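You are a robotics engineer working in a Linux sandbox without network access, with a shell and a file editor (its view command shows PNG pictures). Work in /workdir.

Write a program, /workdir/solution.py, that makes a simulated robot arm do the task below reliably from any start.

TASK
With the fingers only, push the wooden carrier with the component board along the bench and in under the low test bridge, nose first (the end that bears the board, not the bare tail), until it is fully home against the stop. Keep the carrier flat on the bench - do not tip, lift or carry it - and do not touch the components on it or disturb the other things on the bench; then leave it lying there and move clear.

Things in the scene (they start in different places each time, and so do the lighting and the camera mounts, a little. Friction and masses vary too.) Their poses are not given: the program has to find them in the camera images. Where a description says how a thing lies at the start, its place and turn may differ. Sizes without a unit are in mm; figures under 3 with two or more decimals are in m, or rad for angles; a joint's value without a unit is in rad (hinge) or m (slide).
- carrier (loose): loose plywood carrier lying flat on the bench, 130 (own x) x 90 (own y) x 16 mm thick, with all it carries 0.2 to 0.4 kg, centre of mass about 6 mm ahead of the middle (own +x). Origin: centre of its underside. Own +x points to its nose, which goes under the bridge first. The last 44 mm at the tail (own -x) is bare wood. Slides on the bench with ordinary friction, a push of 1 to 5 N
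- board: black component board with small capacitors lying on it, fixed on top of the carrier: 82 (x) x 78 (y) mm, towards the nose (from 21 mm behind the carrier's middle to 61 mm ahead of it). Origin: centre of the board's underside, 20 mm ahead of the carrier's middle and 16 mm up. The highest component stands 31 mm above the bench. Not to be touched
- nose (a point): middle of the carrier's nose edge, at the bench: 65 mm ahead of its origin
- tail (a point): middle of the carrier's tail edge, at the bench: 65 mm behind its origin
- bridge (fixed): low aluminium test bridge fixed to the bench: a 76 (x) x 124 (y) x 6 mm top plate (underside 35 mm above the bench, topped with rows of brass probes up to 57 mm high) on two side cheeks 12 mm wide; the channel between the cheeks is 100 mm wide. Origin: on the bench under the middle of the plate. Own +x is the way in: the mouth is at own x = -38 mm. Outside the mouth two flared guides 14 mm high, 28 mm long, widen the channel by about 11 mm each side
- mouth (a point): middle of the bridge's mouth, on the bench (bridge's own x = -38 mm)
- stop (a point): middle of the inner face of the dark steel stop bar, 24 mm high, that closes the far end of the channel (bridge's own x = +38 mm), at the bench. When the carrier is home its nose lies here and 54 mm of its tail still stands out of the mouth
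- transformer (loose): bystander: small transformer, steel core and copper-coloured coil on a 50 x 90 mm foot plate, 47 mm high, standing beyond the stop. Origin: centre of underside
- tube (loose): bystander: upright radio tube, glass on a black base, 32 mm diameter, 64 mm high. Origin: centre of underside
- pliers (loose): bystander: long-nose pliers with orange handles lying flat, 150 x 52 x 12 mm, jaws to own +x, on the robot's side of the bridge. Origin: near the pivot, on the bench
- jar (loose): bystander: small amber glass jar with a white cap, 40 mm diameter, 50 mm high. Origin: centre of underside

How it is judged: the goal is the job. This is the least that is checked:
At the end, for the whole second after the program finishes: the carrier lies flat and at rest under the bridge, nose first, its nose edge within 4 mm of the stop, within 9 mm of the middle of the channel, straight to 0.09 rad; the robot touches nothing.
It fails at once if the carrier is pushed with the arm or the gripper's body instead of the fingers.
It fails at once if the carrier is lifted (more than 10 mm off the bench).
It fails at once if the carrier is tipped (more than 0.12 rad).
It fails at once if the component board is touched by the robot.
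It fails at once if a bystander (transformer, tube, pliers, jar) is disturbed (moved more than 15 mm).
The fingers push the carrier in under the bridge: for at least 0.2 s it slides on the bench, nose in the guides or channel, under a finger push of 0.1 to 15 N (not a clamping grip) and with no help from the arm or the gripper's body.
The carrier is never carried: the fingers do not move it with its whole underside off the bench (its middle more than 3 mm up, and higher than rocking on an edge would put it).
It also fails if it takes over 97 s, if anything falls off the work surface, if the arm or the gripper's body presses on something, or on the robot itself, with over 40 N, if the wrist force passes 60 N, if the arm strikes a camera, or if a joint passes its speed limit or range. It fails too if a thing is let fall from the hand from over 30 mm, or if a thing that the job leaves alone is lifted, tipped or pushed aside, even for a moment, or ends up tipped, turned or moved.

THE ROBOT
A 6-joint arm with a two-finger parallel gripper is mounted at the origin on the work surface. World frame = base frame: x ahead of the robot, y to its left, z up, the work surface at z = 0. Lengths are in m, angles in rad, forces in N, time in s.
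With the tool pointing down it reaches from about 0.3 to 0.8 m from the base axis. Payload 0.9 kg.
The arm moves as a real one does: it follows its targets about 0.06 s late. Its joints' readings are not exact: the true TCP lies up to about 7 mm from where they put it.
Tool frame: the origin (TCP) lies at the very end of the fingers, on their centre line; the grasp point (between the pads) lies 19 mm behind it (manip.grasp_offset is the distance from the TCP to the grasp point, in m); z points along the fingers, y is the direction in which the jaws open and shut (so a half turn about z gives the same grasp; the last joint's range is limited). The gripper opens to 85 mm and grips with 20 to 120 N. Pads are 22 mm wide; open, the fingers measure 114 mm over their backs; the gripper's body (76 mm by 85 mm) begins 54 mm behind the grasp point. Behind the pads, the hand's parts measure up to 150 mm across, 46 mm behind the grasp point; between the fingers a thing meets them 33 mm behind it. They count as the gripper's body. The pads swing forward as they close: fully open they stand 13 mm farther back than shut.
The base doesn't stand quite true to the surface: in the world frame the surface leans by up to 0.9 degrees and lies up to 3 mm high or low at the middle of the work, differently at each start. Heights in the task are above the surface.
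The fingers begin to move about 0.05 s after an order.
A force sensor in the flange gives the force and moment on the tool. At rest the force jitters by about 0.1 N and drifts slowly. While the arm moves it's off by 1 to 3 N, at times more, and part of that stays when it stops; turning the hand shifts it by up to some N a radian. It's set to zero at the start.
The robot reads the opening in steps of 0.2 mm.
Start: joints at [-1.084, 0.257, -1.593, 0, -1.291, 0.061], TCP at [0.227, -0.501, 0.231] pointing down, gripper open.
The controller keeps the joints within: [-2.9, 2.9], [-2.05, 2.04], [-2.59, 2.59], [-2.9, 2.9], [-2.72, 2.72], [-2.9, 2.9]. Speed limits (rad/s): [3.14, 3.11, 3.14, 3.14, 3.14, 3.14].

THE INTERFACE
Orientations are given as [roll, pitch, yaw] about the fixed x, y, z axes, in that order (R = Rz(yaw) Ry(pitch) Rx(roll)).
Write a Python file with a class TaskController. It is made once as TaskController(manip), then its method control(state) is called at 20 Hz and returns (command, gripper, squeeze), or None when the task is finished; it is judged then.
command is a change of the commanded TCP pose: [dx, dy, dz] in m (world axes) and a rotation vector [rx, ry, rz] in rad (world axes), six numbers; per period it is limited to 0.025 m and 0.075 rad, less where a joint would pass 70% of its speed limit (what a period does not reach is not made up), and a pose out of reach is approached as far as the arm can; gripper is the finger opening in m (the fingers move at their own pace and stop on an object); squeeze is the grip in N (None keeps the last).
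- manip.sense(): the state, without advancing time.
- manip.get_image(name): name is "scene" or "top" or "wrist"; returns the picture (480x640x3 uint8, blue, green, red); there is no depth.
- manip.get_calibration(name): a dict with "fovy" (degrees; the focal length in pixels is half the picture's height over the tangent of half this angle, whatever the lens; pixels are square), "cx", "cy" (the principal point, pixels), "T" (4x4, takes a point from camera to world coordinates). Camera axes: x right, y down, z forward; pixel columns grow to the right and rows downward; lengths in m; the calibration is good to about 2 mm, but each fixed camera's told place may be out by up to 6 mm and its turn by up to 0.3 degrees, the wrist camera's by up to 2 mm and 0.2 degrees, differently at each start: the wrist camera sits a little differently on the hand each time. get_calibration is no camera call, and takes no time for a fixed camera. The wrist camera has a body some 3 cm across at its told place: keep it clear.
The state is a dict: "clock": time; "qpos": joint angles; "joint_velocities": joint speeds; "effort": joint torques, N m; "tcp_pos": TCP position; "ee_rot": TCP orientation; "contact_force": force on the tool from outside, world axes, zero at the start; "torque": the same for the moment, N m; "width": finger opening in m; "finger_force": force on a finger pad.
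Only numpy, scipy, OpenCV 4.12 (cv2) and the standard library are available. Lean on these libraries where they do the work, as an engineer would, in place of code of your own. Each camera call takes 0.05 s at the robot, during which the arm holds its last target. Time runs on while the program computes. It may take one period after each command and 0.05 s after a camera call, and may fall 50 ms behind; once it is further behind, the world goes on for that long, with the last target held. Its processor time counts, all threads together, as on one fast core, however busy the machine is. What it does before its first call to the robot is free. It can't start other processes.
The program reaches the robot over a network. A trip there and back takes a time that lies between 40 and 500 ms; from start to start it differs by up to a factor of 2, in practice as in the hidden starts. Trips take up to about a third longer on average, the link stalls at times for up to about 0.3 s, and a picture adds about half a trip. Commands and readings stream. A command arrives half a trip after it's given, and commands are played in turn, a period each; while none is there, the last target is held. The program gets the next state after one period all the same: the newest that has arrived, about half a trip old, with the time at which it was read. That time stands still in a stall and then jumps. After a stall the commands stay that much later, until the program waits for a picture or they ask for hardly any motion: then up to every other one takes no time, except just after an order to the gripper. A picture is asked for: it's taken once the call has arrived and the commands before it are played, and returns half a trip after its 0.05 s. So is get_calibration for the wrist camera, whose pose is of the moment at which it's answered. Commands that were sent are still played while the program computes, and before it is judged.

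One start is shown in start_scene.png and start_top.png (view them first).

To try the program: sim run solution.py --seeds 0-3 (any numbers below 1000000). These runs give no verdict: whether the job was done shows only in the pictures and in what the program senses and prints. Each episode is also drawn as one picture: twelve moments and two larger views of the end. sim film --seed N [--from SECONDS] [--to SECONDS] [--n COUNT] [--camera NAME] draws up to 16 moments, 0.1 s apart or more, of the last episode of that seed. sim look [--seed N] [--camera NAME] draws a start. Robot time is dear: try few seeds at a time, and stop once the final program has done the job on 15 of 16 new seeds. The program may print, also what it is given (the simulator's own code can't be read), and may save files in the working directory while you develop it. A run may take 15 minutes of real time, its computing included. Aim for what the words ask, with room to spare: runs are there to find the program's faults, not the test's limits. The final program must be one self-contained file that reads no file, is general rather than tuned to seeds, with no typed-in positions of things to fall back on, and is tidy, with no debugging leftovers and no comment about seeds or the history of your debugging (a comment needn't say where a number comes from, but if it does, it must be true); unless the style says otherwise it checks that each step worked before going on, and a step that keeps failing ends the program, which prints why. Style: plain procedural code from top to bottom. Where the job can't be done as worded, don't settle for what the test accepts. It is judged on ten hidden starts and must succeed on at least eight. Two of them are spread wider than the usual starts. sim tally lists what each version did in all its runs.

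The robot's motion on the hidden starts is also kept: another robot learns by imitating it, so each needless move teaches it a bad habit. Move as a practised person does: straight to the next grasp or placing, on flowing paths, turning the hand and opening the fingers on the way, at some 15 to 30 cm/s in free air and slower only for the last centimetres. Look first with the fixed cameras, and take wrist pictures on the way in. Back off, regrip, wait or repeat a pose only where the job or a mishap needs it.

View /workdir/start_scene.png

View /workdir/start_top.png

```bash
cd /workdir; ls -la; sim --help; sim run --help; sim look --help; sim film --help; python3 -V; nproc
```

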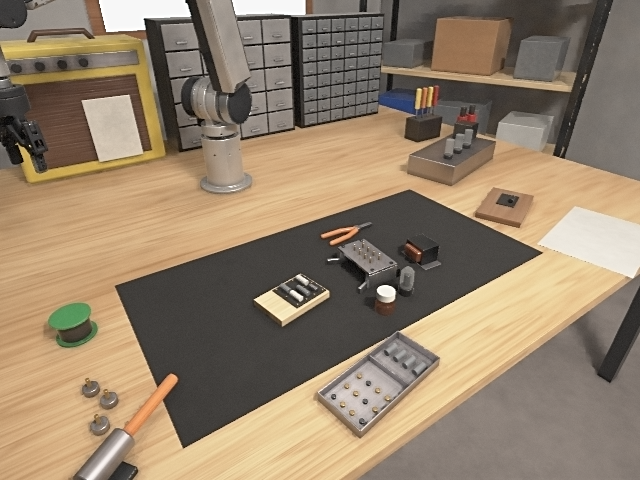

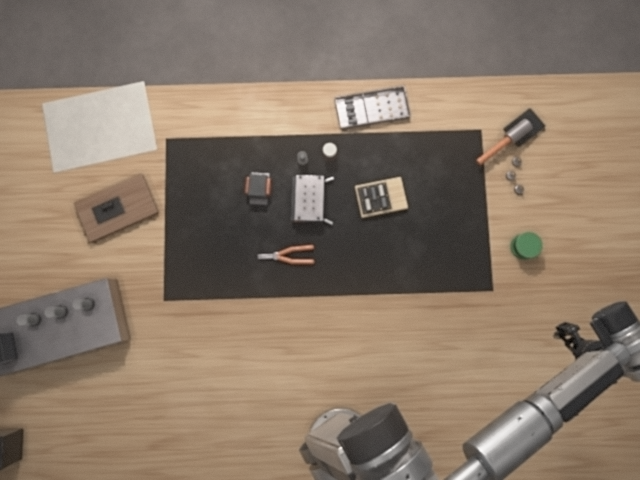

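```text
total 800
drwxr-xr-x  3 agent agent   4096 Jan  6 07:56 .
drwxr-xr-x 23 root  root    4096 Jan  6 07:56 ..
drwxr-xr-x  2 agent agent   4096 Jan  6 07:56 pics
-rw-r--r--  1 agent agent 435256 Jan  1  1970 start_scene.png
-rw-r--r--  1 agent agent 367775 Jan  1  1970 start_top.png
usage: sim [-h] {run,look,film,tally} ...

positional arguments:
  {run,look,film,tally}

options:
  -h, --help            show this help message and exit
usage: sim run [-h] [--seeds SEEDS] [--film] program

positional arguments:
  program

options:
  -h, --help     show this help message and exit
  --seeds SEEDS
  --film
usage: sim look [-h] [--seed SEED] [--camera CAMERA]

options:
  -h, --help       show this help message and exit
  --seed SEED
  --camera CAMERA
usage: sim film [-h] [--seed SEED] [--from START] [--to STOP] [--n N]
                [--camera CAMERA]

options:
  -h, --help       show this help message and exit
  --seed SEED
  --from START
  --to STOP
  --n N
  --camera CAMERA
Python 3.13.15
4
```

```bash
cd /workdir; for s in 0 1 2 3 4 5; do sim look --seed $s --camera top; done; sim look --seed 0 --camera wrist; sim look --seed 0; ls pics; sim tally
```

```text
picture: /workdir/pics/look_1.png
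picture: /workdir/pics/look_2.png
picture: /workdir/pics/look_3.png
picture: /workdir/pics/look_4.png
picture: /workdir/pics/look_5.png
picture: /workdir/pics/look_6.png
picture: /workdir/pics/look_7.png
picture: /workdir/pics/look_8.png
look_1.png
look_2.png
look_3.png
look_4.png
look_5.png
look_6.png
look_7.png
look_8.png
no runs yet
```

```bash
cd /workdir; python3 -c "
import cv2,numpy as np
ims=[cv2.imread(f'pics/look_{i}.png') for i in range(1,9)]
print([i.shape for i in ims])
c=[cv2.resize(i[90:330,140:520],None,fx=1.7,fy=1.7,interpolation=cv2.INTER_CUBIC) for i in ims[:6]]
cv2.imwrite('m.png',np.vstack([np.hstack(c[0:2]),np.hstack(c[2:4]),np.hstack(c[4:6])]))
"
```

View /workdir/m.png

View /workdir/pics/look_7.png

```text
[(480, 640, 3), (480, 640, 3), (480, 640, 3), (480, 640, 3), (480, 640, 3), (480, 640, 3), (480, 640, 3), (480, 640, 3)]
```

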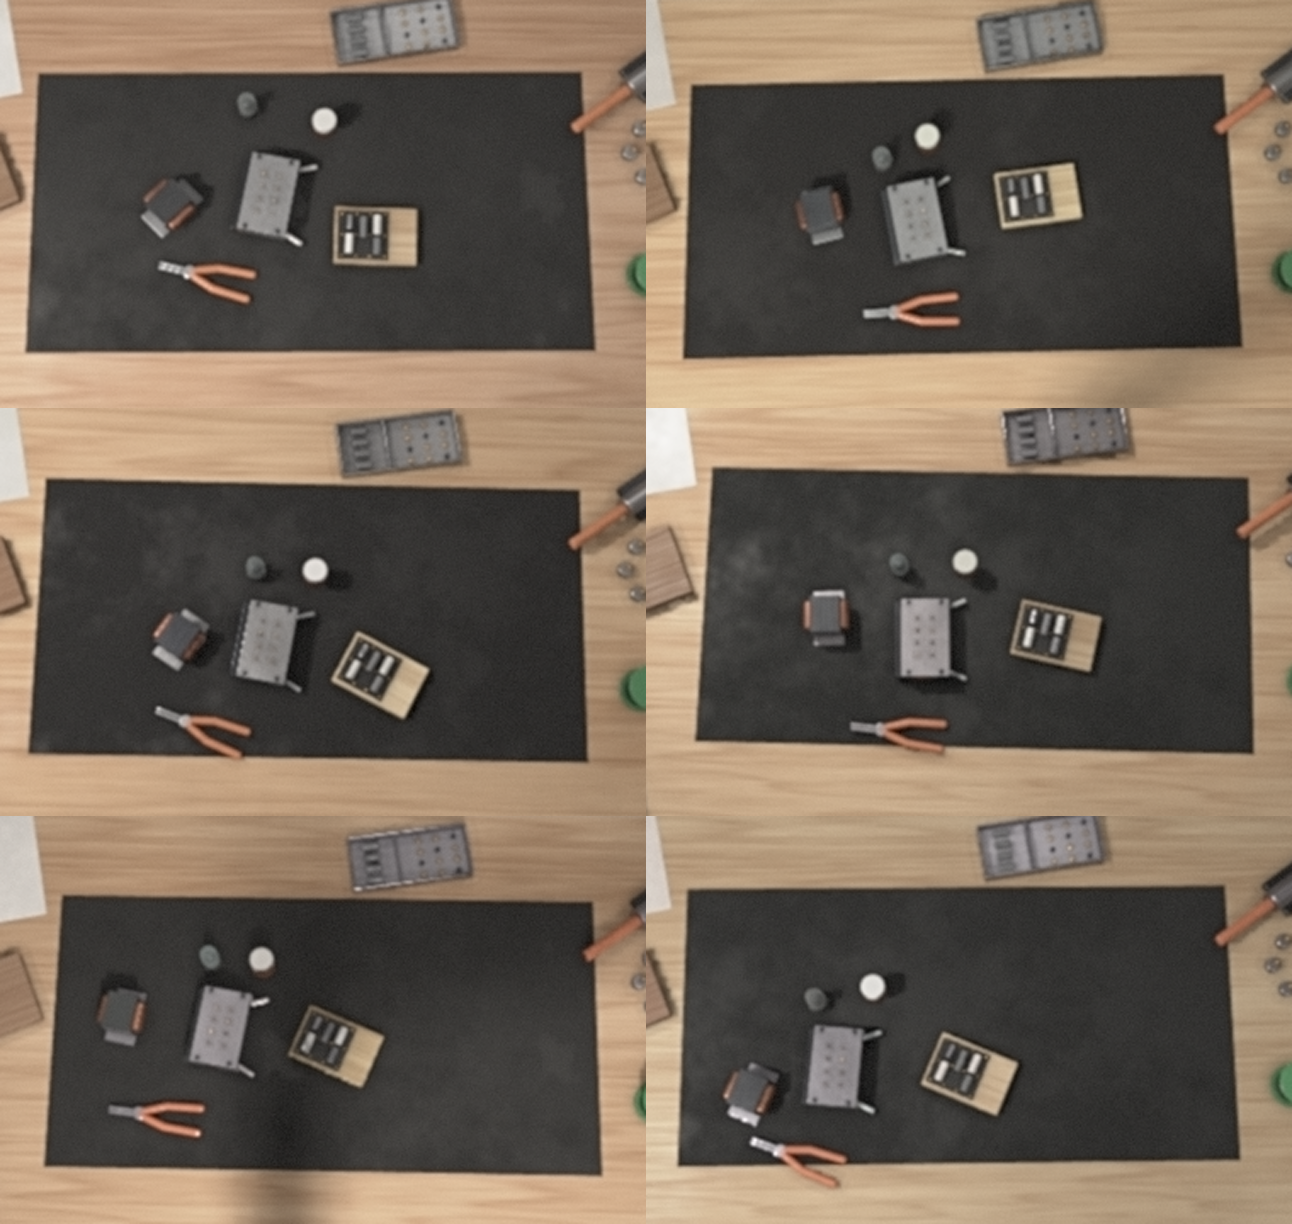

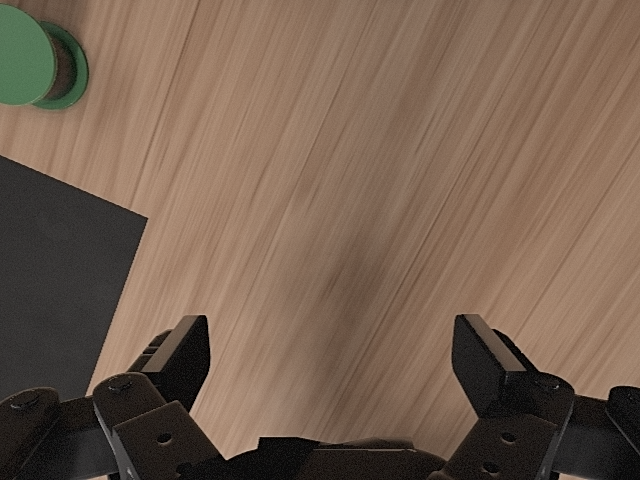

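```bash
cd /workdir; mkdir -p d; cat > probe0.py <<'E'
import numpy as np, cv2, pickle, time
class TaskController:
    def __init__(s, m):
        s.m=m
    def control(s, st):
        np.set_printoptions(precision=4,suppress=True)
        print(st); d={'st':st}
        for n in ('top','scene','wrist'):
            d[n]=(s.m.get_image(n), s.m.get_calibration(n)); print(n,d[n][1], s.m.sense()['clock'])
        print([a for a in dir(s.m) if a[0]!='_'], s.m.grasp_offset)
        pickle.dump(d,open('d/p0.pkl','wb'))
        return None
E
sim run probe0.py --seeds 0; ls d
for s in $(seq 6 45); do sim look --seed $s --camera top >/dev/null; done; ls pics | wc -l
```

```text
seed 0: ran (2.28 s)
  peaks (forces smoothed over 0.04 s; joint_speed as a share of its limit): {'wrist_N': 0.01, 'joint_speed': 0.0}
  printed:
    {'clock': 0.0, 'qpos': array([-1.0844,  0.2577, -1.594 ,  0.0001, -1.2911,  0.0606]), 'joint_velocities': array([ 0.001 , -0.0006, -0.0016, -0.0006, -0.0016,  0.0002]), 'effort': array([ -0.0969, -26.0473,  12.9623,  -0.6012,   0.0356,   0.0025]), 'tcp_pos': array([ 0.2271, -0.5006,  0.2307]), 'ee_rot': array([-3.1416,  0.0011, -1.145 ]), 'contact_force': array([0., 0., 0.]), 'torque': array([-0.    , -0.0006,  0.0004]), 'finger_force': 0.0, 'width': 0.08536}
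    top {'fovy': 49.255124066271854, 'cx': 327.07419783316317, 'cy': 232.90748949952652, 'T': array([[-0.0073, -0.9888,  0.1494,  0.3439],
           [-0.9999,  0.0083,  0.006 , -0.0005],
           [-0.0071, -0.1493, -0.9888,  1.4185],
           [ 0.    ,  0.    ,  0.    ,  1.    ]])} 0.2
    scene {'fovy': 59.74403427532704, 'cx': 318.6704465884668, 'cy': 236.52516523278004, 'T': array([[ 0.5928,  0.4463, -0.6704,  1.2134],
           [ 0.8053, -0.3185,  0.5001, -0.4803],
           [ 0.0096, -0.8363, -0.5482,  0.5925],
           [ 0.    ,  0.    ,  0.    ,  1.    ]])} 0.475
    wrist {'fovy': 61.109022019089295, 'cx': 325.89129409332156, 'cy': 246.57035363759275, 'T': array([[-0.911 , -0.3966, -0.1128,  0.2554],
           [-0.4124,  0.8764,  0.2489, -0.5621],
           [ 0.0001,  0.2732, -0.9619,  0.373 ],
           [ 0.    ,  0.    ,  0.    ,  1.    ]])} 0.9083
    ['PlanningError', 'get_calibration', 'get_image', 'grasp_offset', 'sense'] 0.0187
1 run
p0.pkl
48
```

```bash
cd /workdir; cat > v.py <<'E'
import cv2,numpy as np,pickle
d=pickle.load(open('d/p0.pkl','rb'))
ids=[1,2,3,4,5,6]+list(range(9,49))
ims=[cv2.imread(f'pics/look_{i}.png') for i in ids]
c=[i[110:320,200:460] for i in ims[6:46]]
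cv2.imwrite('m.png',np.vstack([np.hstack(c[k:k+5]) for k in range(0,40,5)]))
cv2.imwrite('m2.png',np.vstack([cv2.resize(d['top'][0][160:260,260:400],None,fx=8,fy=8,interpolation=cv2.INTER_CUBIC),cv2.resize(d['scene'][0][220:340,220:440],(1120,611),interpolation=cv2.INTER_CUBIC)]))
E
python3 v.py
```

View /workdir/m.png

View /workdir/m2.png

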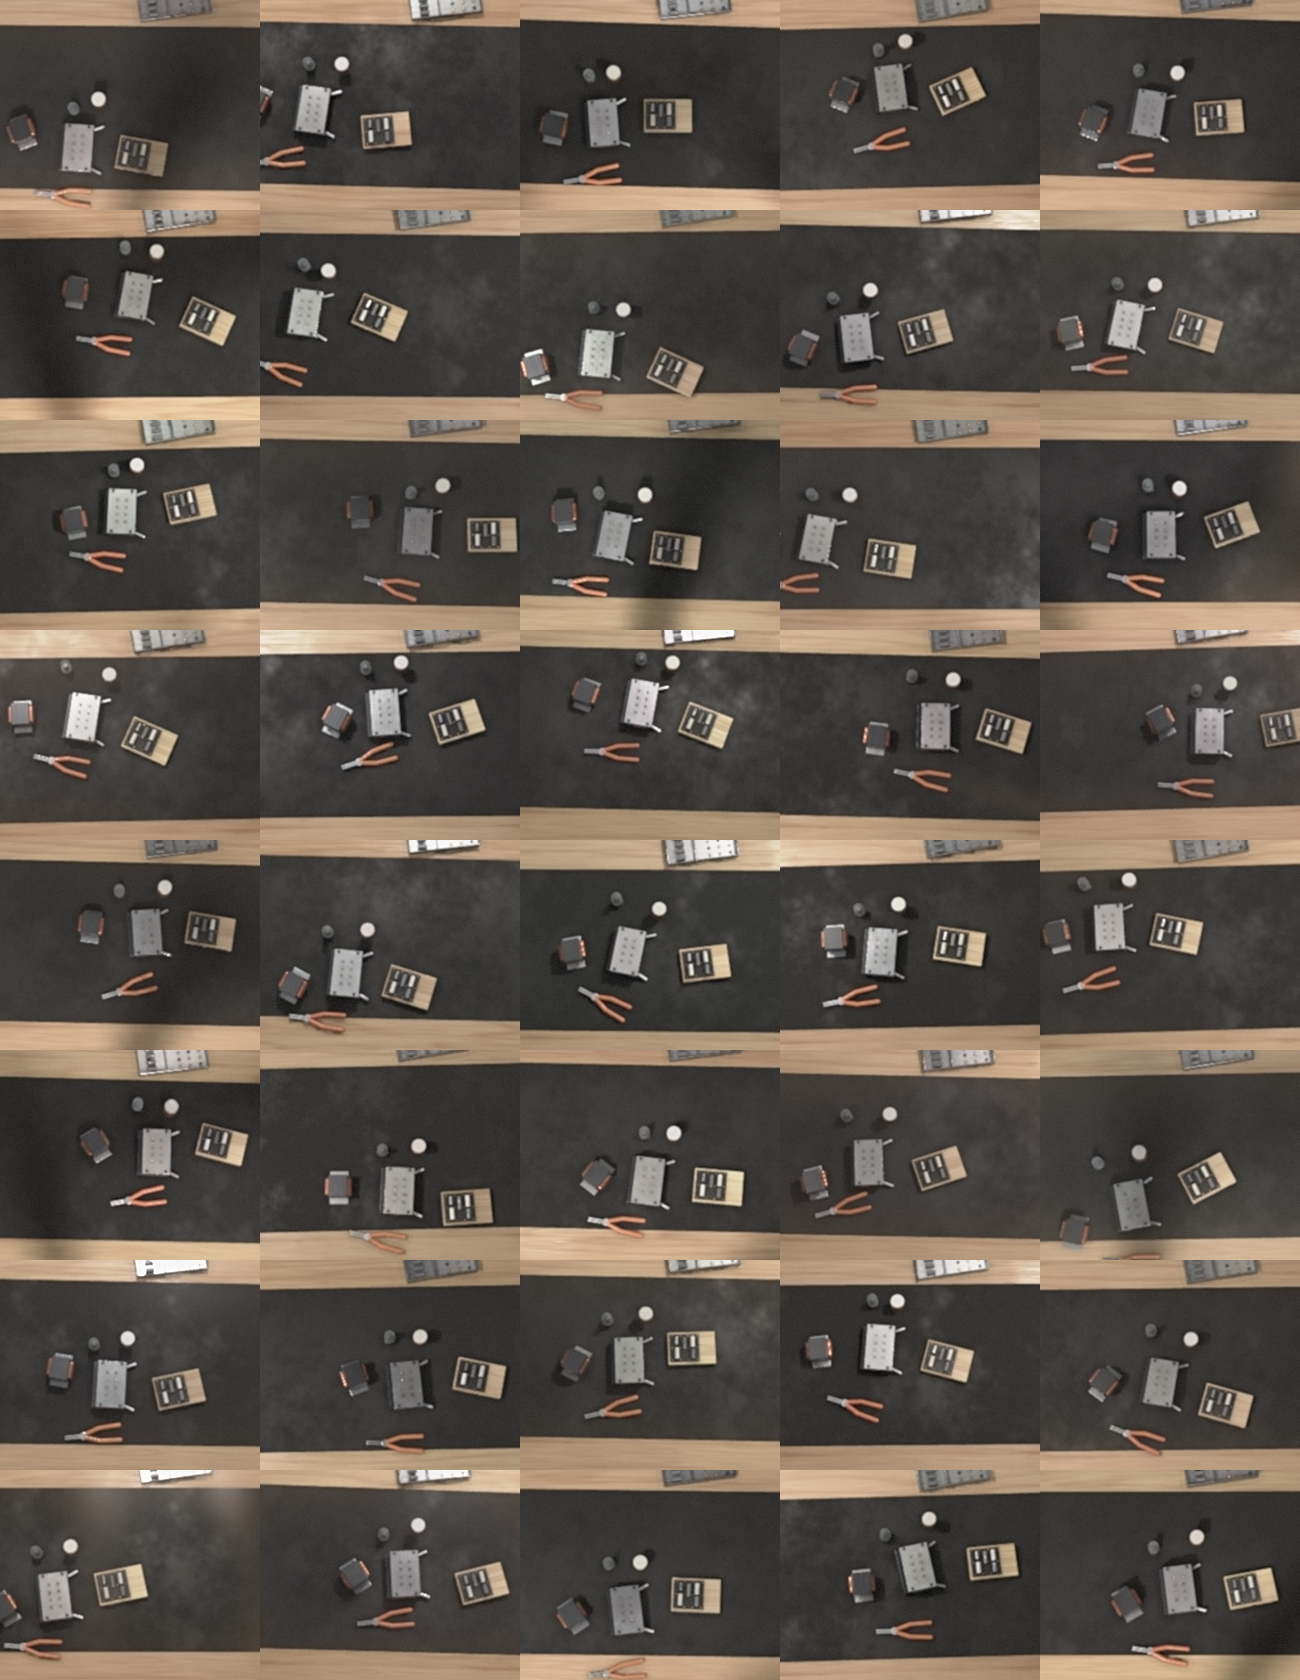

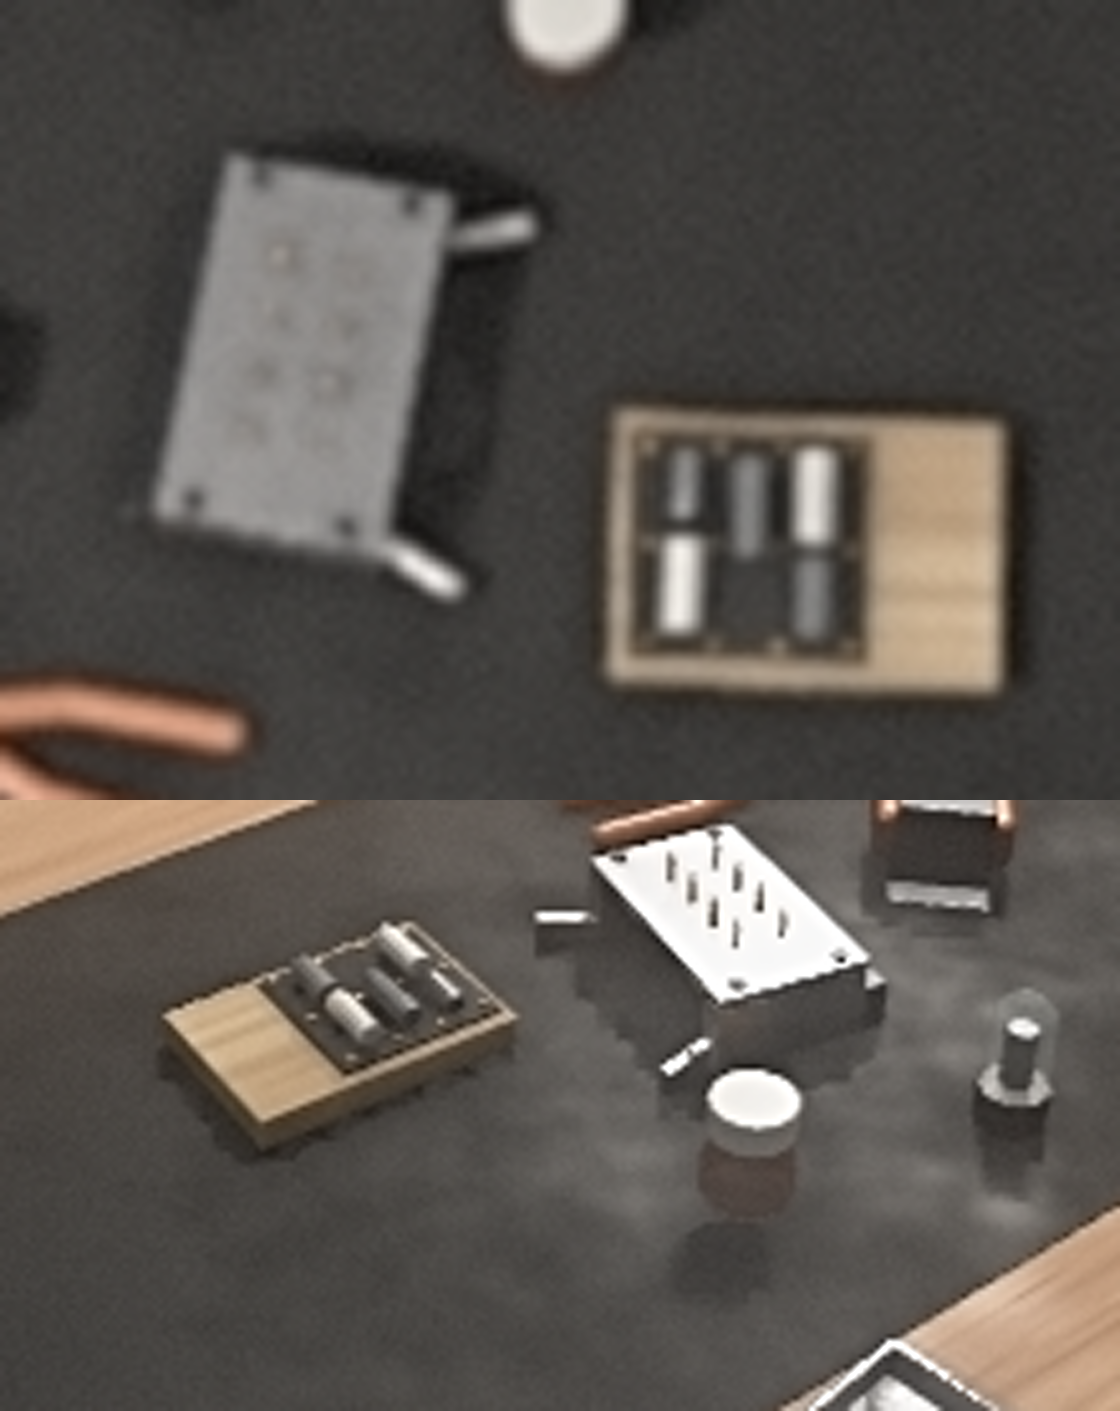

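```bash
cd /workdir; cat > per.py <<'E'
import cv2
import numpy as np
from scipy.ndimage import map_coordinates
from scipy.optimize import least_squares
cv2.setNumThreads(1)
CELL=0.004
AREA=(0.25,0.85,-0.45,0.45)
def rot2(a):
    return np.array([[np.cos(a), -np.sin(a)], [np.sin(a), np.cos(a)]])
def wrap(a): return (a+np.pi)%(2*np.pi)-np.pi
def project(cal, pts):
    T=cal['T']; p=(pts-T[:3,3])@T[:3,:3]
    f=240/np.tan(np.radians(cal['fovy'])/2)
    return p[...,:2]/p[...,2:]*f+[cal['cx'],cal['cy']]
def place(pose, pts):
    return np.column_stack([pts[:,:2]@rot2(pose[2]).T+pose[:2], pts[:,2]+(pose[3] if len(pose)>3 else 0)])
def box(x0,x1,y0,y1): return np.array([[x0,y0],[x1,y0],[x1,y1],[x0,y1]])
CARRIER_LOOK=[(box(-.073,.073,-.053,.053),50),(box(-.065,.065,-.045,.045),170),(box(-.021,.061,-.039,.039),80)]
BRIDGE_LOOK=[(box(-.075,.050,-.074,.074),50),(box(-.038,.038,-.062,.062),150),
  (np.array([[-.038,.05],[-.065,.061],[-.063,.068],[-.038,.058]]),150),(np.array([[-.038,-.05],[-.065,-.061],[-.063,-.068],[-.038,-.058]]),150)]
def templates(look):
    out=[]
    for a in np.radians(np.arange(0,360,10)):
        im=np.zeros((220,220),np.float32)
        for poly,g in look:
            cv2.fillConvexPoly(im,np.round((poly@rot2(a).T)*4/CELL+109.5).astype(np.int32),g)
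        m=cv2.resize((im>0).astype(np.float32),(55,55),interpolation=cv2.INTER_AREA)>0.99
        out.append((a,cv2.resize(im,(55,55),interpolation=cv2.INTER_AREA),m.astype(np.float32)))
    return out
def search(grey,cal,tm,z,area):
    xs=np.arange(area[0]-27*CELL,area[1]+27*CELL,CELL); ys=np.arange(area[2]-27*CELL,area[3]+27*CELL,CELL)
    X,Y=np.meshgrid(xs,ys)
    uv=project(cal,np.dstack([X,Y,np.full_like(X,z)])).astype(np.float32)
    plan=cv2.remap(grey,uv,None,cv2.INTER_LINEAR,borderMode=cv2.BORDER_REFLECT)
    best=(-1,None)
    for a,t,m in tm:
        r=np.nan_to_num(cv2.matchTemplate(plan,t,cv2.TM_CCOEFF_NORMED,mask=m),posinf=0,neginf=0)
        _,s,_,(i,j)=cv2.minMaxLoc(r)
        if s>best[0]: best=(s,np.array([xs[i+27],ys[j+27],a]))
    return best
def edge(a,b,z,n,sign=1):
    a,b=np.array(a),np.array(b)
    p=a+np.linspace(0,1,n)[:,None]*(b-a)
    d=(b-a)/np.linalg.norm(b-a)
    return np.column_stack([p,np.full(n,z),np.tile([d[1],-d[0]],(n,1))*sign])
def outline(hx,hy,z,n=24,m=.006):
    return np.vstack([edge((-hx+m,-hy),(hx-m,-hy),z,n),edge((hx,-hy+m),(hx,hy-m),z,n),edge((hx-m,hy),(-hx+m,hy),z,n),edge((-hx,hy-m),(-hx,-hy+m),z,n)])
def fit(grey,cal,model,pose,ranges):
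    for rg in ranges:
        uv=project(cal,place(pose,model[:,:3]))
        q=model[:,:3].copy(); q[:,:2]+=model[:,3:]*1e-3
        t=model[:,:3].copy(); t[:,0]-=model[:,4]*1e-3; t[:,1]+=model[:,3]*1e-3
        tv=project(cal,place(pose,t))-uv
        n=np.column_stack([tv[:,1],-tv[:,0]]); n/=np.linalg.norm(n,axis=1)[:,None]
        n*=np.sign(((project(cal,place(pose,q))-uv)*n).sum(1))[:,None]
        s=np.arange(-rg,rg+.01,.25)
        P=uv[:,None]+s[None,:,None]*n[:,None]
        g=lambda P: map_coordinates(grey,[P[...,1],P[...,0]],order=1,mode='nearest')
        d=g(P-n[:,None]*.75)-g(P+n[:,None]*.75)
        k=d.argmax(1); ok=(d.max(1)>8)&(k>0)&(k<len(s)-1)
        tg=(uv+s[k][:,None]*n)[ok]
        r=least_squares(lambda p:((project(cal,place(p,model[ok,:3]))-tg)*n[ok]).sum(1),pose,loss='cauchy',f_scale=.5,x_scale=[.001,.001,.01,.001][:len(pose)])
        pose=r.x
    return pose,(abs(r.fun)<1).sum()/len(model)
if __name__=='__main__':
    import pickle,time
    np.set_printoptions(precision=3,suppress=True)
    cal=pickle.load(open('d/p0.pkl','rb'))['top'][1]
    tc,tb=templates(CARRIER_LOOK),templates(BRIDGE_LOOK)
    R=[]
    for s,i in enumerate([1,2,3,4,5,6]+list(range(9,49))):
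        g=cv2.imread(f'pics/look_{i}.png')[...,2].astype(np.float32)
        t0=time.process_time()
        sc,c=search(g,cal,tc,.016,(.3,.8,-.35,.35))
        sb,b=search(g,cal,tb,.041,(c[0]-.25,c[0]+.25,c[1]-.3,c[1]+.3))
        c,qc=fit(g,cal,outline(.065,.045,.016),c,[4,2,1.5]); b,qb=fit(g,cal,outline(.038,.062,.041),b,[4,2,1.5])
        rel=rot2(-b[2])@(c[:2]-b[:2]); th=wrap(c[2]-b[2]); nose=rel+.065*np.array([np.cos(th),np.sin(th)])
        R.append([*rel,th,*nose])
        print(s,'%.2f %.2f %.2f %.2f'%(sc,sb,qc,qb),c,b,'rel',rel,round(th,2),'nose',nose,'%.2f'%(time.process_time()-t0))
    R=np.array(R); print(R.min(0),R.max(0)); np.save('d/rel.npy',R)
E
python3 per.py
```

```text
0 0.77 0.90 0.91 0.94 [ 0.567 -0.082  1.537] [0.632 0.087 4.524] rel [ 0.178 -0.033] -2.99 nose [ 0.114 -0.043] 0.42
1 0.79 0.94 1.00 0.99 [ 0.633 -0.11   1.7  ] [0.591 0.082 1.764] rel [-0.196 -0.004] -0.06 nose [-0.131 -0.008] 0.44
2 0.82 0.92 1.00 0.99 [ 0.518 -0.089  1.071] [0.569 0.088 1.383] rel [-0.184  0.016] -0.31 nose [-0.122 -0.004] 0.46
3 0.78 0.94 0.44 1.00 [ 0.561 -0.221  4.474] [0.575 0.07  1.575] rel [-0.291  0.015] 2.9 nose [-0.354  0.031] 0.46
4 0.78 0.90 0.44 0.98 [ 0.543 -0.097  4.292] [0.605 0.162 1.378] rel [-0.266  0.011] 2.91 nose [-0.329  0.026] 0.42
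5 0.76 0.88 1.00 1.00 [0.534 0.001 1.17 ] [0.544 0.211 1.486] rel [-0.21  -0.008] -0.32 nose [-0.149 -0.028] 0.41
6 0.79 0.89 0.43 1.00 [ 0.452 -0.113  4.526] [0.488 0.14  4.646] rel [ 0.254 -0.019] -0.12 nose [ 0.319 -0.027] 0.44
7 0.76 0.91 0.44 1.00 [ 0.544 -0.073  4.79 ] [0.592 0.206 1.426] rel [-0.283  0.007] -2.92 nose [-0.347 -0.007] 0.45
8 0.84 0.91 0.91 0.97 [ 0.576 -0.047  1.567] [0.555 0.125 1.659] rel [-0.174 -0.005] -0.09 nose [-0.109 -0.011] 0.47
9 0.77 0.90 0.44 1.00 [ 0.679 -0.208  5.133] [0.65  0.052 4.84 ] rel [ 0.261 -0.004] 0.29 nose [0.323 0.015] 0.48
10 0.76 0.94 0.43 0.99 [ 0.577 -0.217  4.777] [0.58  0.057 1.399] rel [-0.271 -0.044] -2.91 nose [-0.334 -0.059] 0.46
11 0.78 0.91 0.44 0.98 [ 0.551 -0.287  4.268] [ 0.655 -0.015  4.524] rel [ 0.286 -0.051] -0.26 nose [ 0.349 -0.068] 0.45
12 0.77 0.94 0.43 0.90 [ 0.567 -0.048  4.298] [0.612 0.228 1.424] rel [-0.279  0.004] 2.87 nose [-0.342  0.021] 0.44
13 0.71 0.90 1.00 1.00 [ 0.45  -0.065  1.13 ] [0.5   0.139 1.477] rel [-0.208  0.03 ] -0.35 nose [-0.147  0.008] 0.46
14 0.77 0.91 0.44 1.00 [ 0.584 -0.123  4.974] [0.542 0.143 4.832] rel [0.269 0.009] 0.14 nose [0.334 0.018] 0.46
15 0.78 0.92 0.43 1.00 [ 0.536 -0.151  4.395] [0.577 0.118 1.365] rel [-0.271 -0.015] 3.03 nose [-0.336 -0.008] 0.44
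16 0.79 0.90 1.00 1.00 [ 0.663 -0.163  1.77 ] [0.64  0.023 4.667] rel [0.185 0.032] -2.9 nose [0.122 0.016] 0.46
17 0.77 0.89 0.99 0.96 [ 0.577 -0.275  1.559] [ 0.585 -0.073  1.487] rel [-0.202 -0.009] 0.07 nose [-0.137 -0.004] 0.49
18 0.85 0.92 1.00 1.00 [ 0.537 -0.067  1.426] [0.574 0.097 1.375] rel [-0.168  0.004] 0.05 nose [-0.103  0.008] 0.46
19 0.79 0.92 1.00 0.99 [0.515 0.056 1.412] [0.566 0.248 1.39 ] rel [-0.198  0.016] 0.02 nose [-0.133  0.017] 0.46
20 0.79 0.94 1.00 0.96 [ 0.606 -0.167  1.913] [0.576 0.025 1.58 ] rel [-0.192 -0.028] 0.33 nose [-0.131 -0.007] 0.45
21 0.76 0.92 0.44 1.00 [ 0.555 -0.13   4.297] [0.653 0.126 4.567] rel [ 0.268 -0.06 ] -0.27 nose [ 0.33  -0.077] 0.46
22 0.80 0.91 0.71 0.99 [ 0.642 -0.184  1.875] [0.665 0.014 1.638] rel [-0.196  0.036] 0.24 nose [-0.133  0.051] 0.44
23 0.82 0.90 1.00 0.99 [ 0.633 -0.151  1.187] [0.69  0.023 4.525] rel [ 0.181 -0.024] 2.94 nose [ 0.117 -0.011] 0.46
24 0.80 0.91 1.00 1.00 [ 0.616 -0.254  1.249] [ 0.626 -0.068  4.692] rel [ 0.187 -0.006] 2.84 nose [0.125 0.013] 0.46
25 0.78 0.89 1.00 0.99 [ 0.627 -0.316  1.737] [ 0.612 -0.105  4.679] rel [0.21  0.021] -2.94 nose [0.147 0.009] 0.43
26 0.83 0.93 0.99 1.00 [ 0.643 -0.218  1.391] [ 0.636 -0.045  1.627] rel [-0.174  0.003] -0.24 nose [-0.11  -0.012] 0.43
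27 0.78 0.91 1.00 1.00 [ 0.491 -0.05   1.26 ] [0.527 0.117 1.472] rel [-0.169  0.02 ] -0.21 nose [-0.106  0.006] 0.47
28 0.79 0.90 1.00 1.00 [ 0.555 -0.147  1.685] [0.586 0.06  4.508] rel [0.209 0.012] -2.82 nose [ 0.147 -0.008] 0.47
29 0.81 0.90 0.76 0.97 [ 0.602 -0.132  1.41 ] [0.585 0.078 1.493] rel [-0.208 -0.033] -0.08 nose [-0.143 -0.038] 0.47
30 0.77 0.92 0.44 1.00 [ 0.619 -0.099  4.492] [0.653 0.164 1.631] rel [-0.26  0.05] 2.86 nose [-0.323  0.067] 0.47
31 0.76 0.92 1.00 1.00 [ 0.633 -0.249  1.306] [ 0.611 -0.07   1.534] rel [-0.178 -0.029] -0.23 nose [-0.115 -0.044] 0.46
32 0.77 0.91 0.42 1.00 [ 0.468 -0.29   4.781] [ 0.506 -0.023  4.658] rel [ 0.269 -0.023] 0.12 nose [ 0.333 -0.015] 0.45
33 0.76 0.93 0.50 0.75 [ 0.52  -0.184  1.464] [0.531 0.007 1.439] rel [-0.19  -0.014] 0.02 nose [-0.125 -0.012] 0.43
34 0.79 0.94 1.00 0.99 [ 0.569 -0.077  1.883] [0.583 0.111 1.602] rel [-0.188  0.02 ] 0.28 nose [-0.126  0.038] 0.42
35 0.78 0.94 0.44 0.88 [ 0.581 -0.175  5.185] [0.47  0.102 1.758] rel [-0.294 -0.058] -2.86 nose [-0.356 -0.077] 0.43
36 0.78 0.89 1.00 0.96 [ 0.538 -0.13   1.771] [0.55  0.051 4.656] rel [ 0.182 -0.002] -2.88 nose [ 0.119 -0.018] 0.42
37 0.78 0.89 0.44 0.99 [ 0.551 -0.325  4.507] [ 0.549 -0.043  1.664] rel [-0.281  0.024] 2.84 nose [-0.343  0.043] 0.43
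38 0.82 0.94 1.00 1.00 [ 0.653 -0.113  1.594] [0.616 0.057 1.6  ] rel [-0.171 -0.031] -0.01 nose [-0.106 -0.032] 0.41
39 0.76 0.90 0.43 0.99 [ 0.595 -0.183  4.452] [0.652 0.082 1.497] rel [-0.268  0.037] 2.95 nose [-0.332  0.049] 0.44
40 0.78 0.95 1.00 1.00 [ 0.495 -0.148  1.284] [0.555 0.025 1.397] rel [-0.181  0.03 ] -0.11 nose [-0.116  0.022] 0.41
41 0.89 0.89 0.99 1.00 [0.579 0.027 1.761] [0.547 0.201 4.84 ] rel [0.177 0.01 ] -3.08 nose [0.112 0.006] 0.47
42 0.78 0.92 1.00 0.98 [ 0.581 -0.248  1.816] [ 0.606 -0.04   1.616] rel [-0.207  0.034] 0.2 nose [-0.143  0.047] 0.49
43 0.77 0.87 0.72 0.79 [ 0.549 -0.121  1.524] [0.51  0.063 4.829] rel [0.188 0.017] 2.98 nose [0.123 0.028] 0.46
44 0.78 0.94 0.44 1.00 [ 0.65  -0.31   4.812] [ 0.624 -0.02   1.778] rel [-0.29   0.034] 3.03 nose [-0.355  0.041] 0.44
45 0.84 0.89 0.64 0.94 [ 0.568 -0.218  1.752] [ 0.565 -0.025  4.831] rel [ 0.192 -0.019] -3.08 nose [ 0.127 -0.023] 0.46
[-0.294 -0.06  -3.079 -0.356 -0.077] [0.286 0.05  3.033 0.349 0.067]
```

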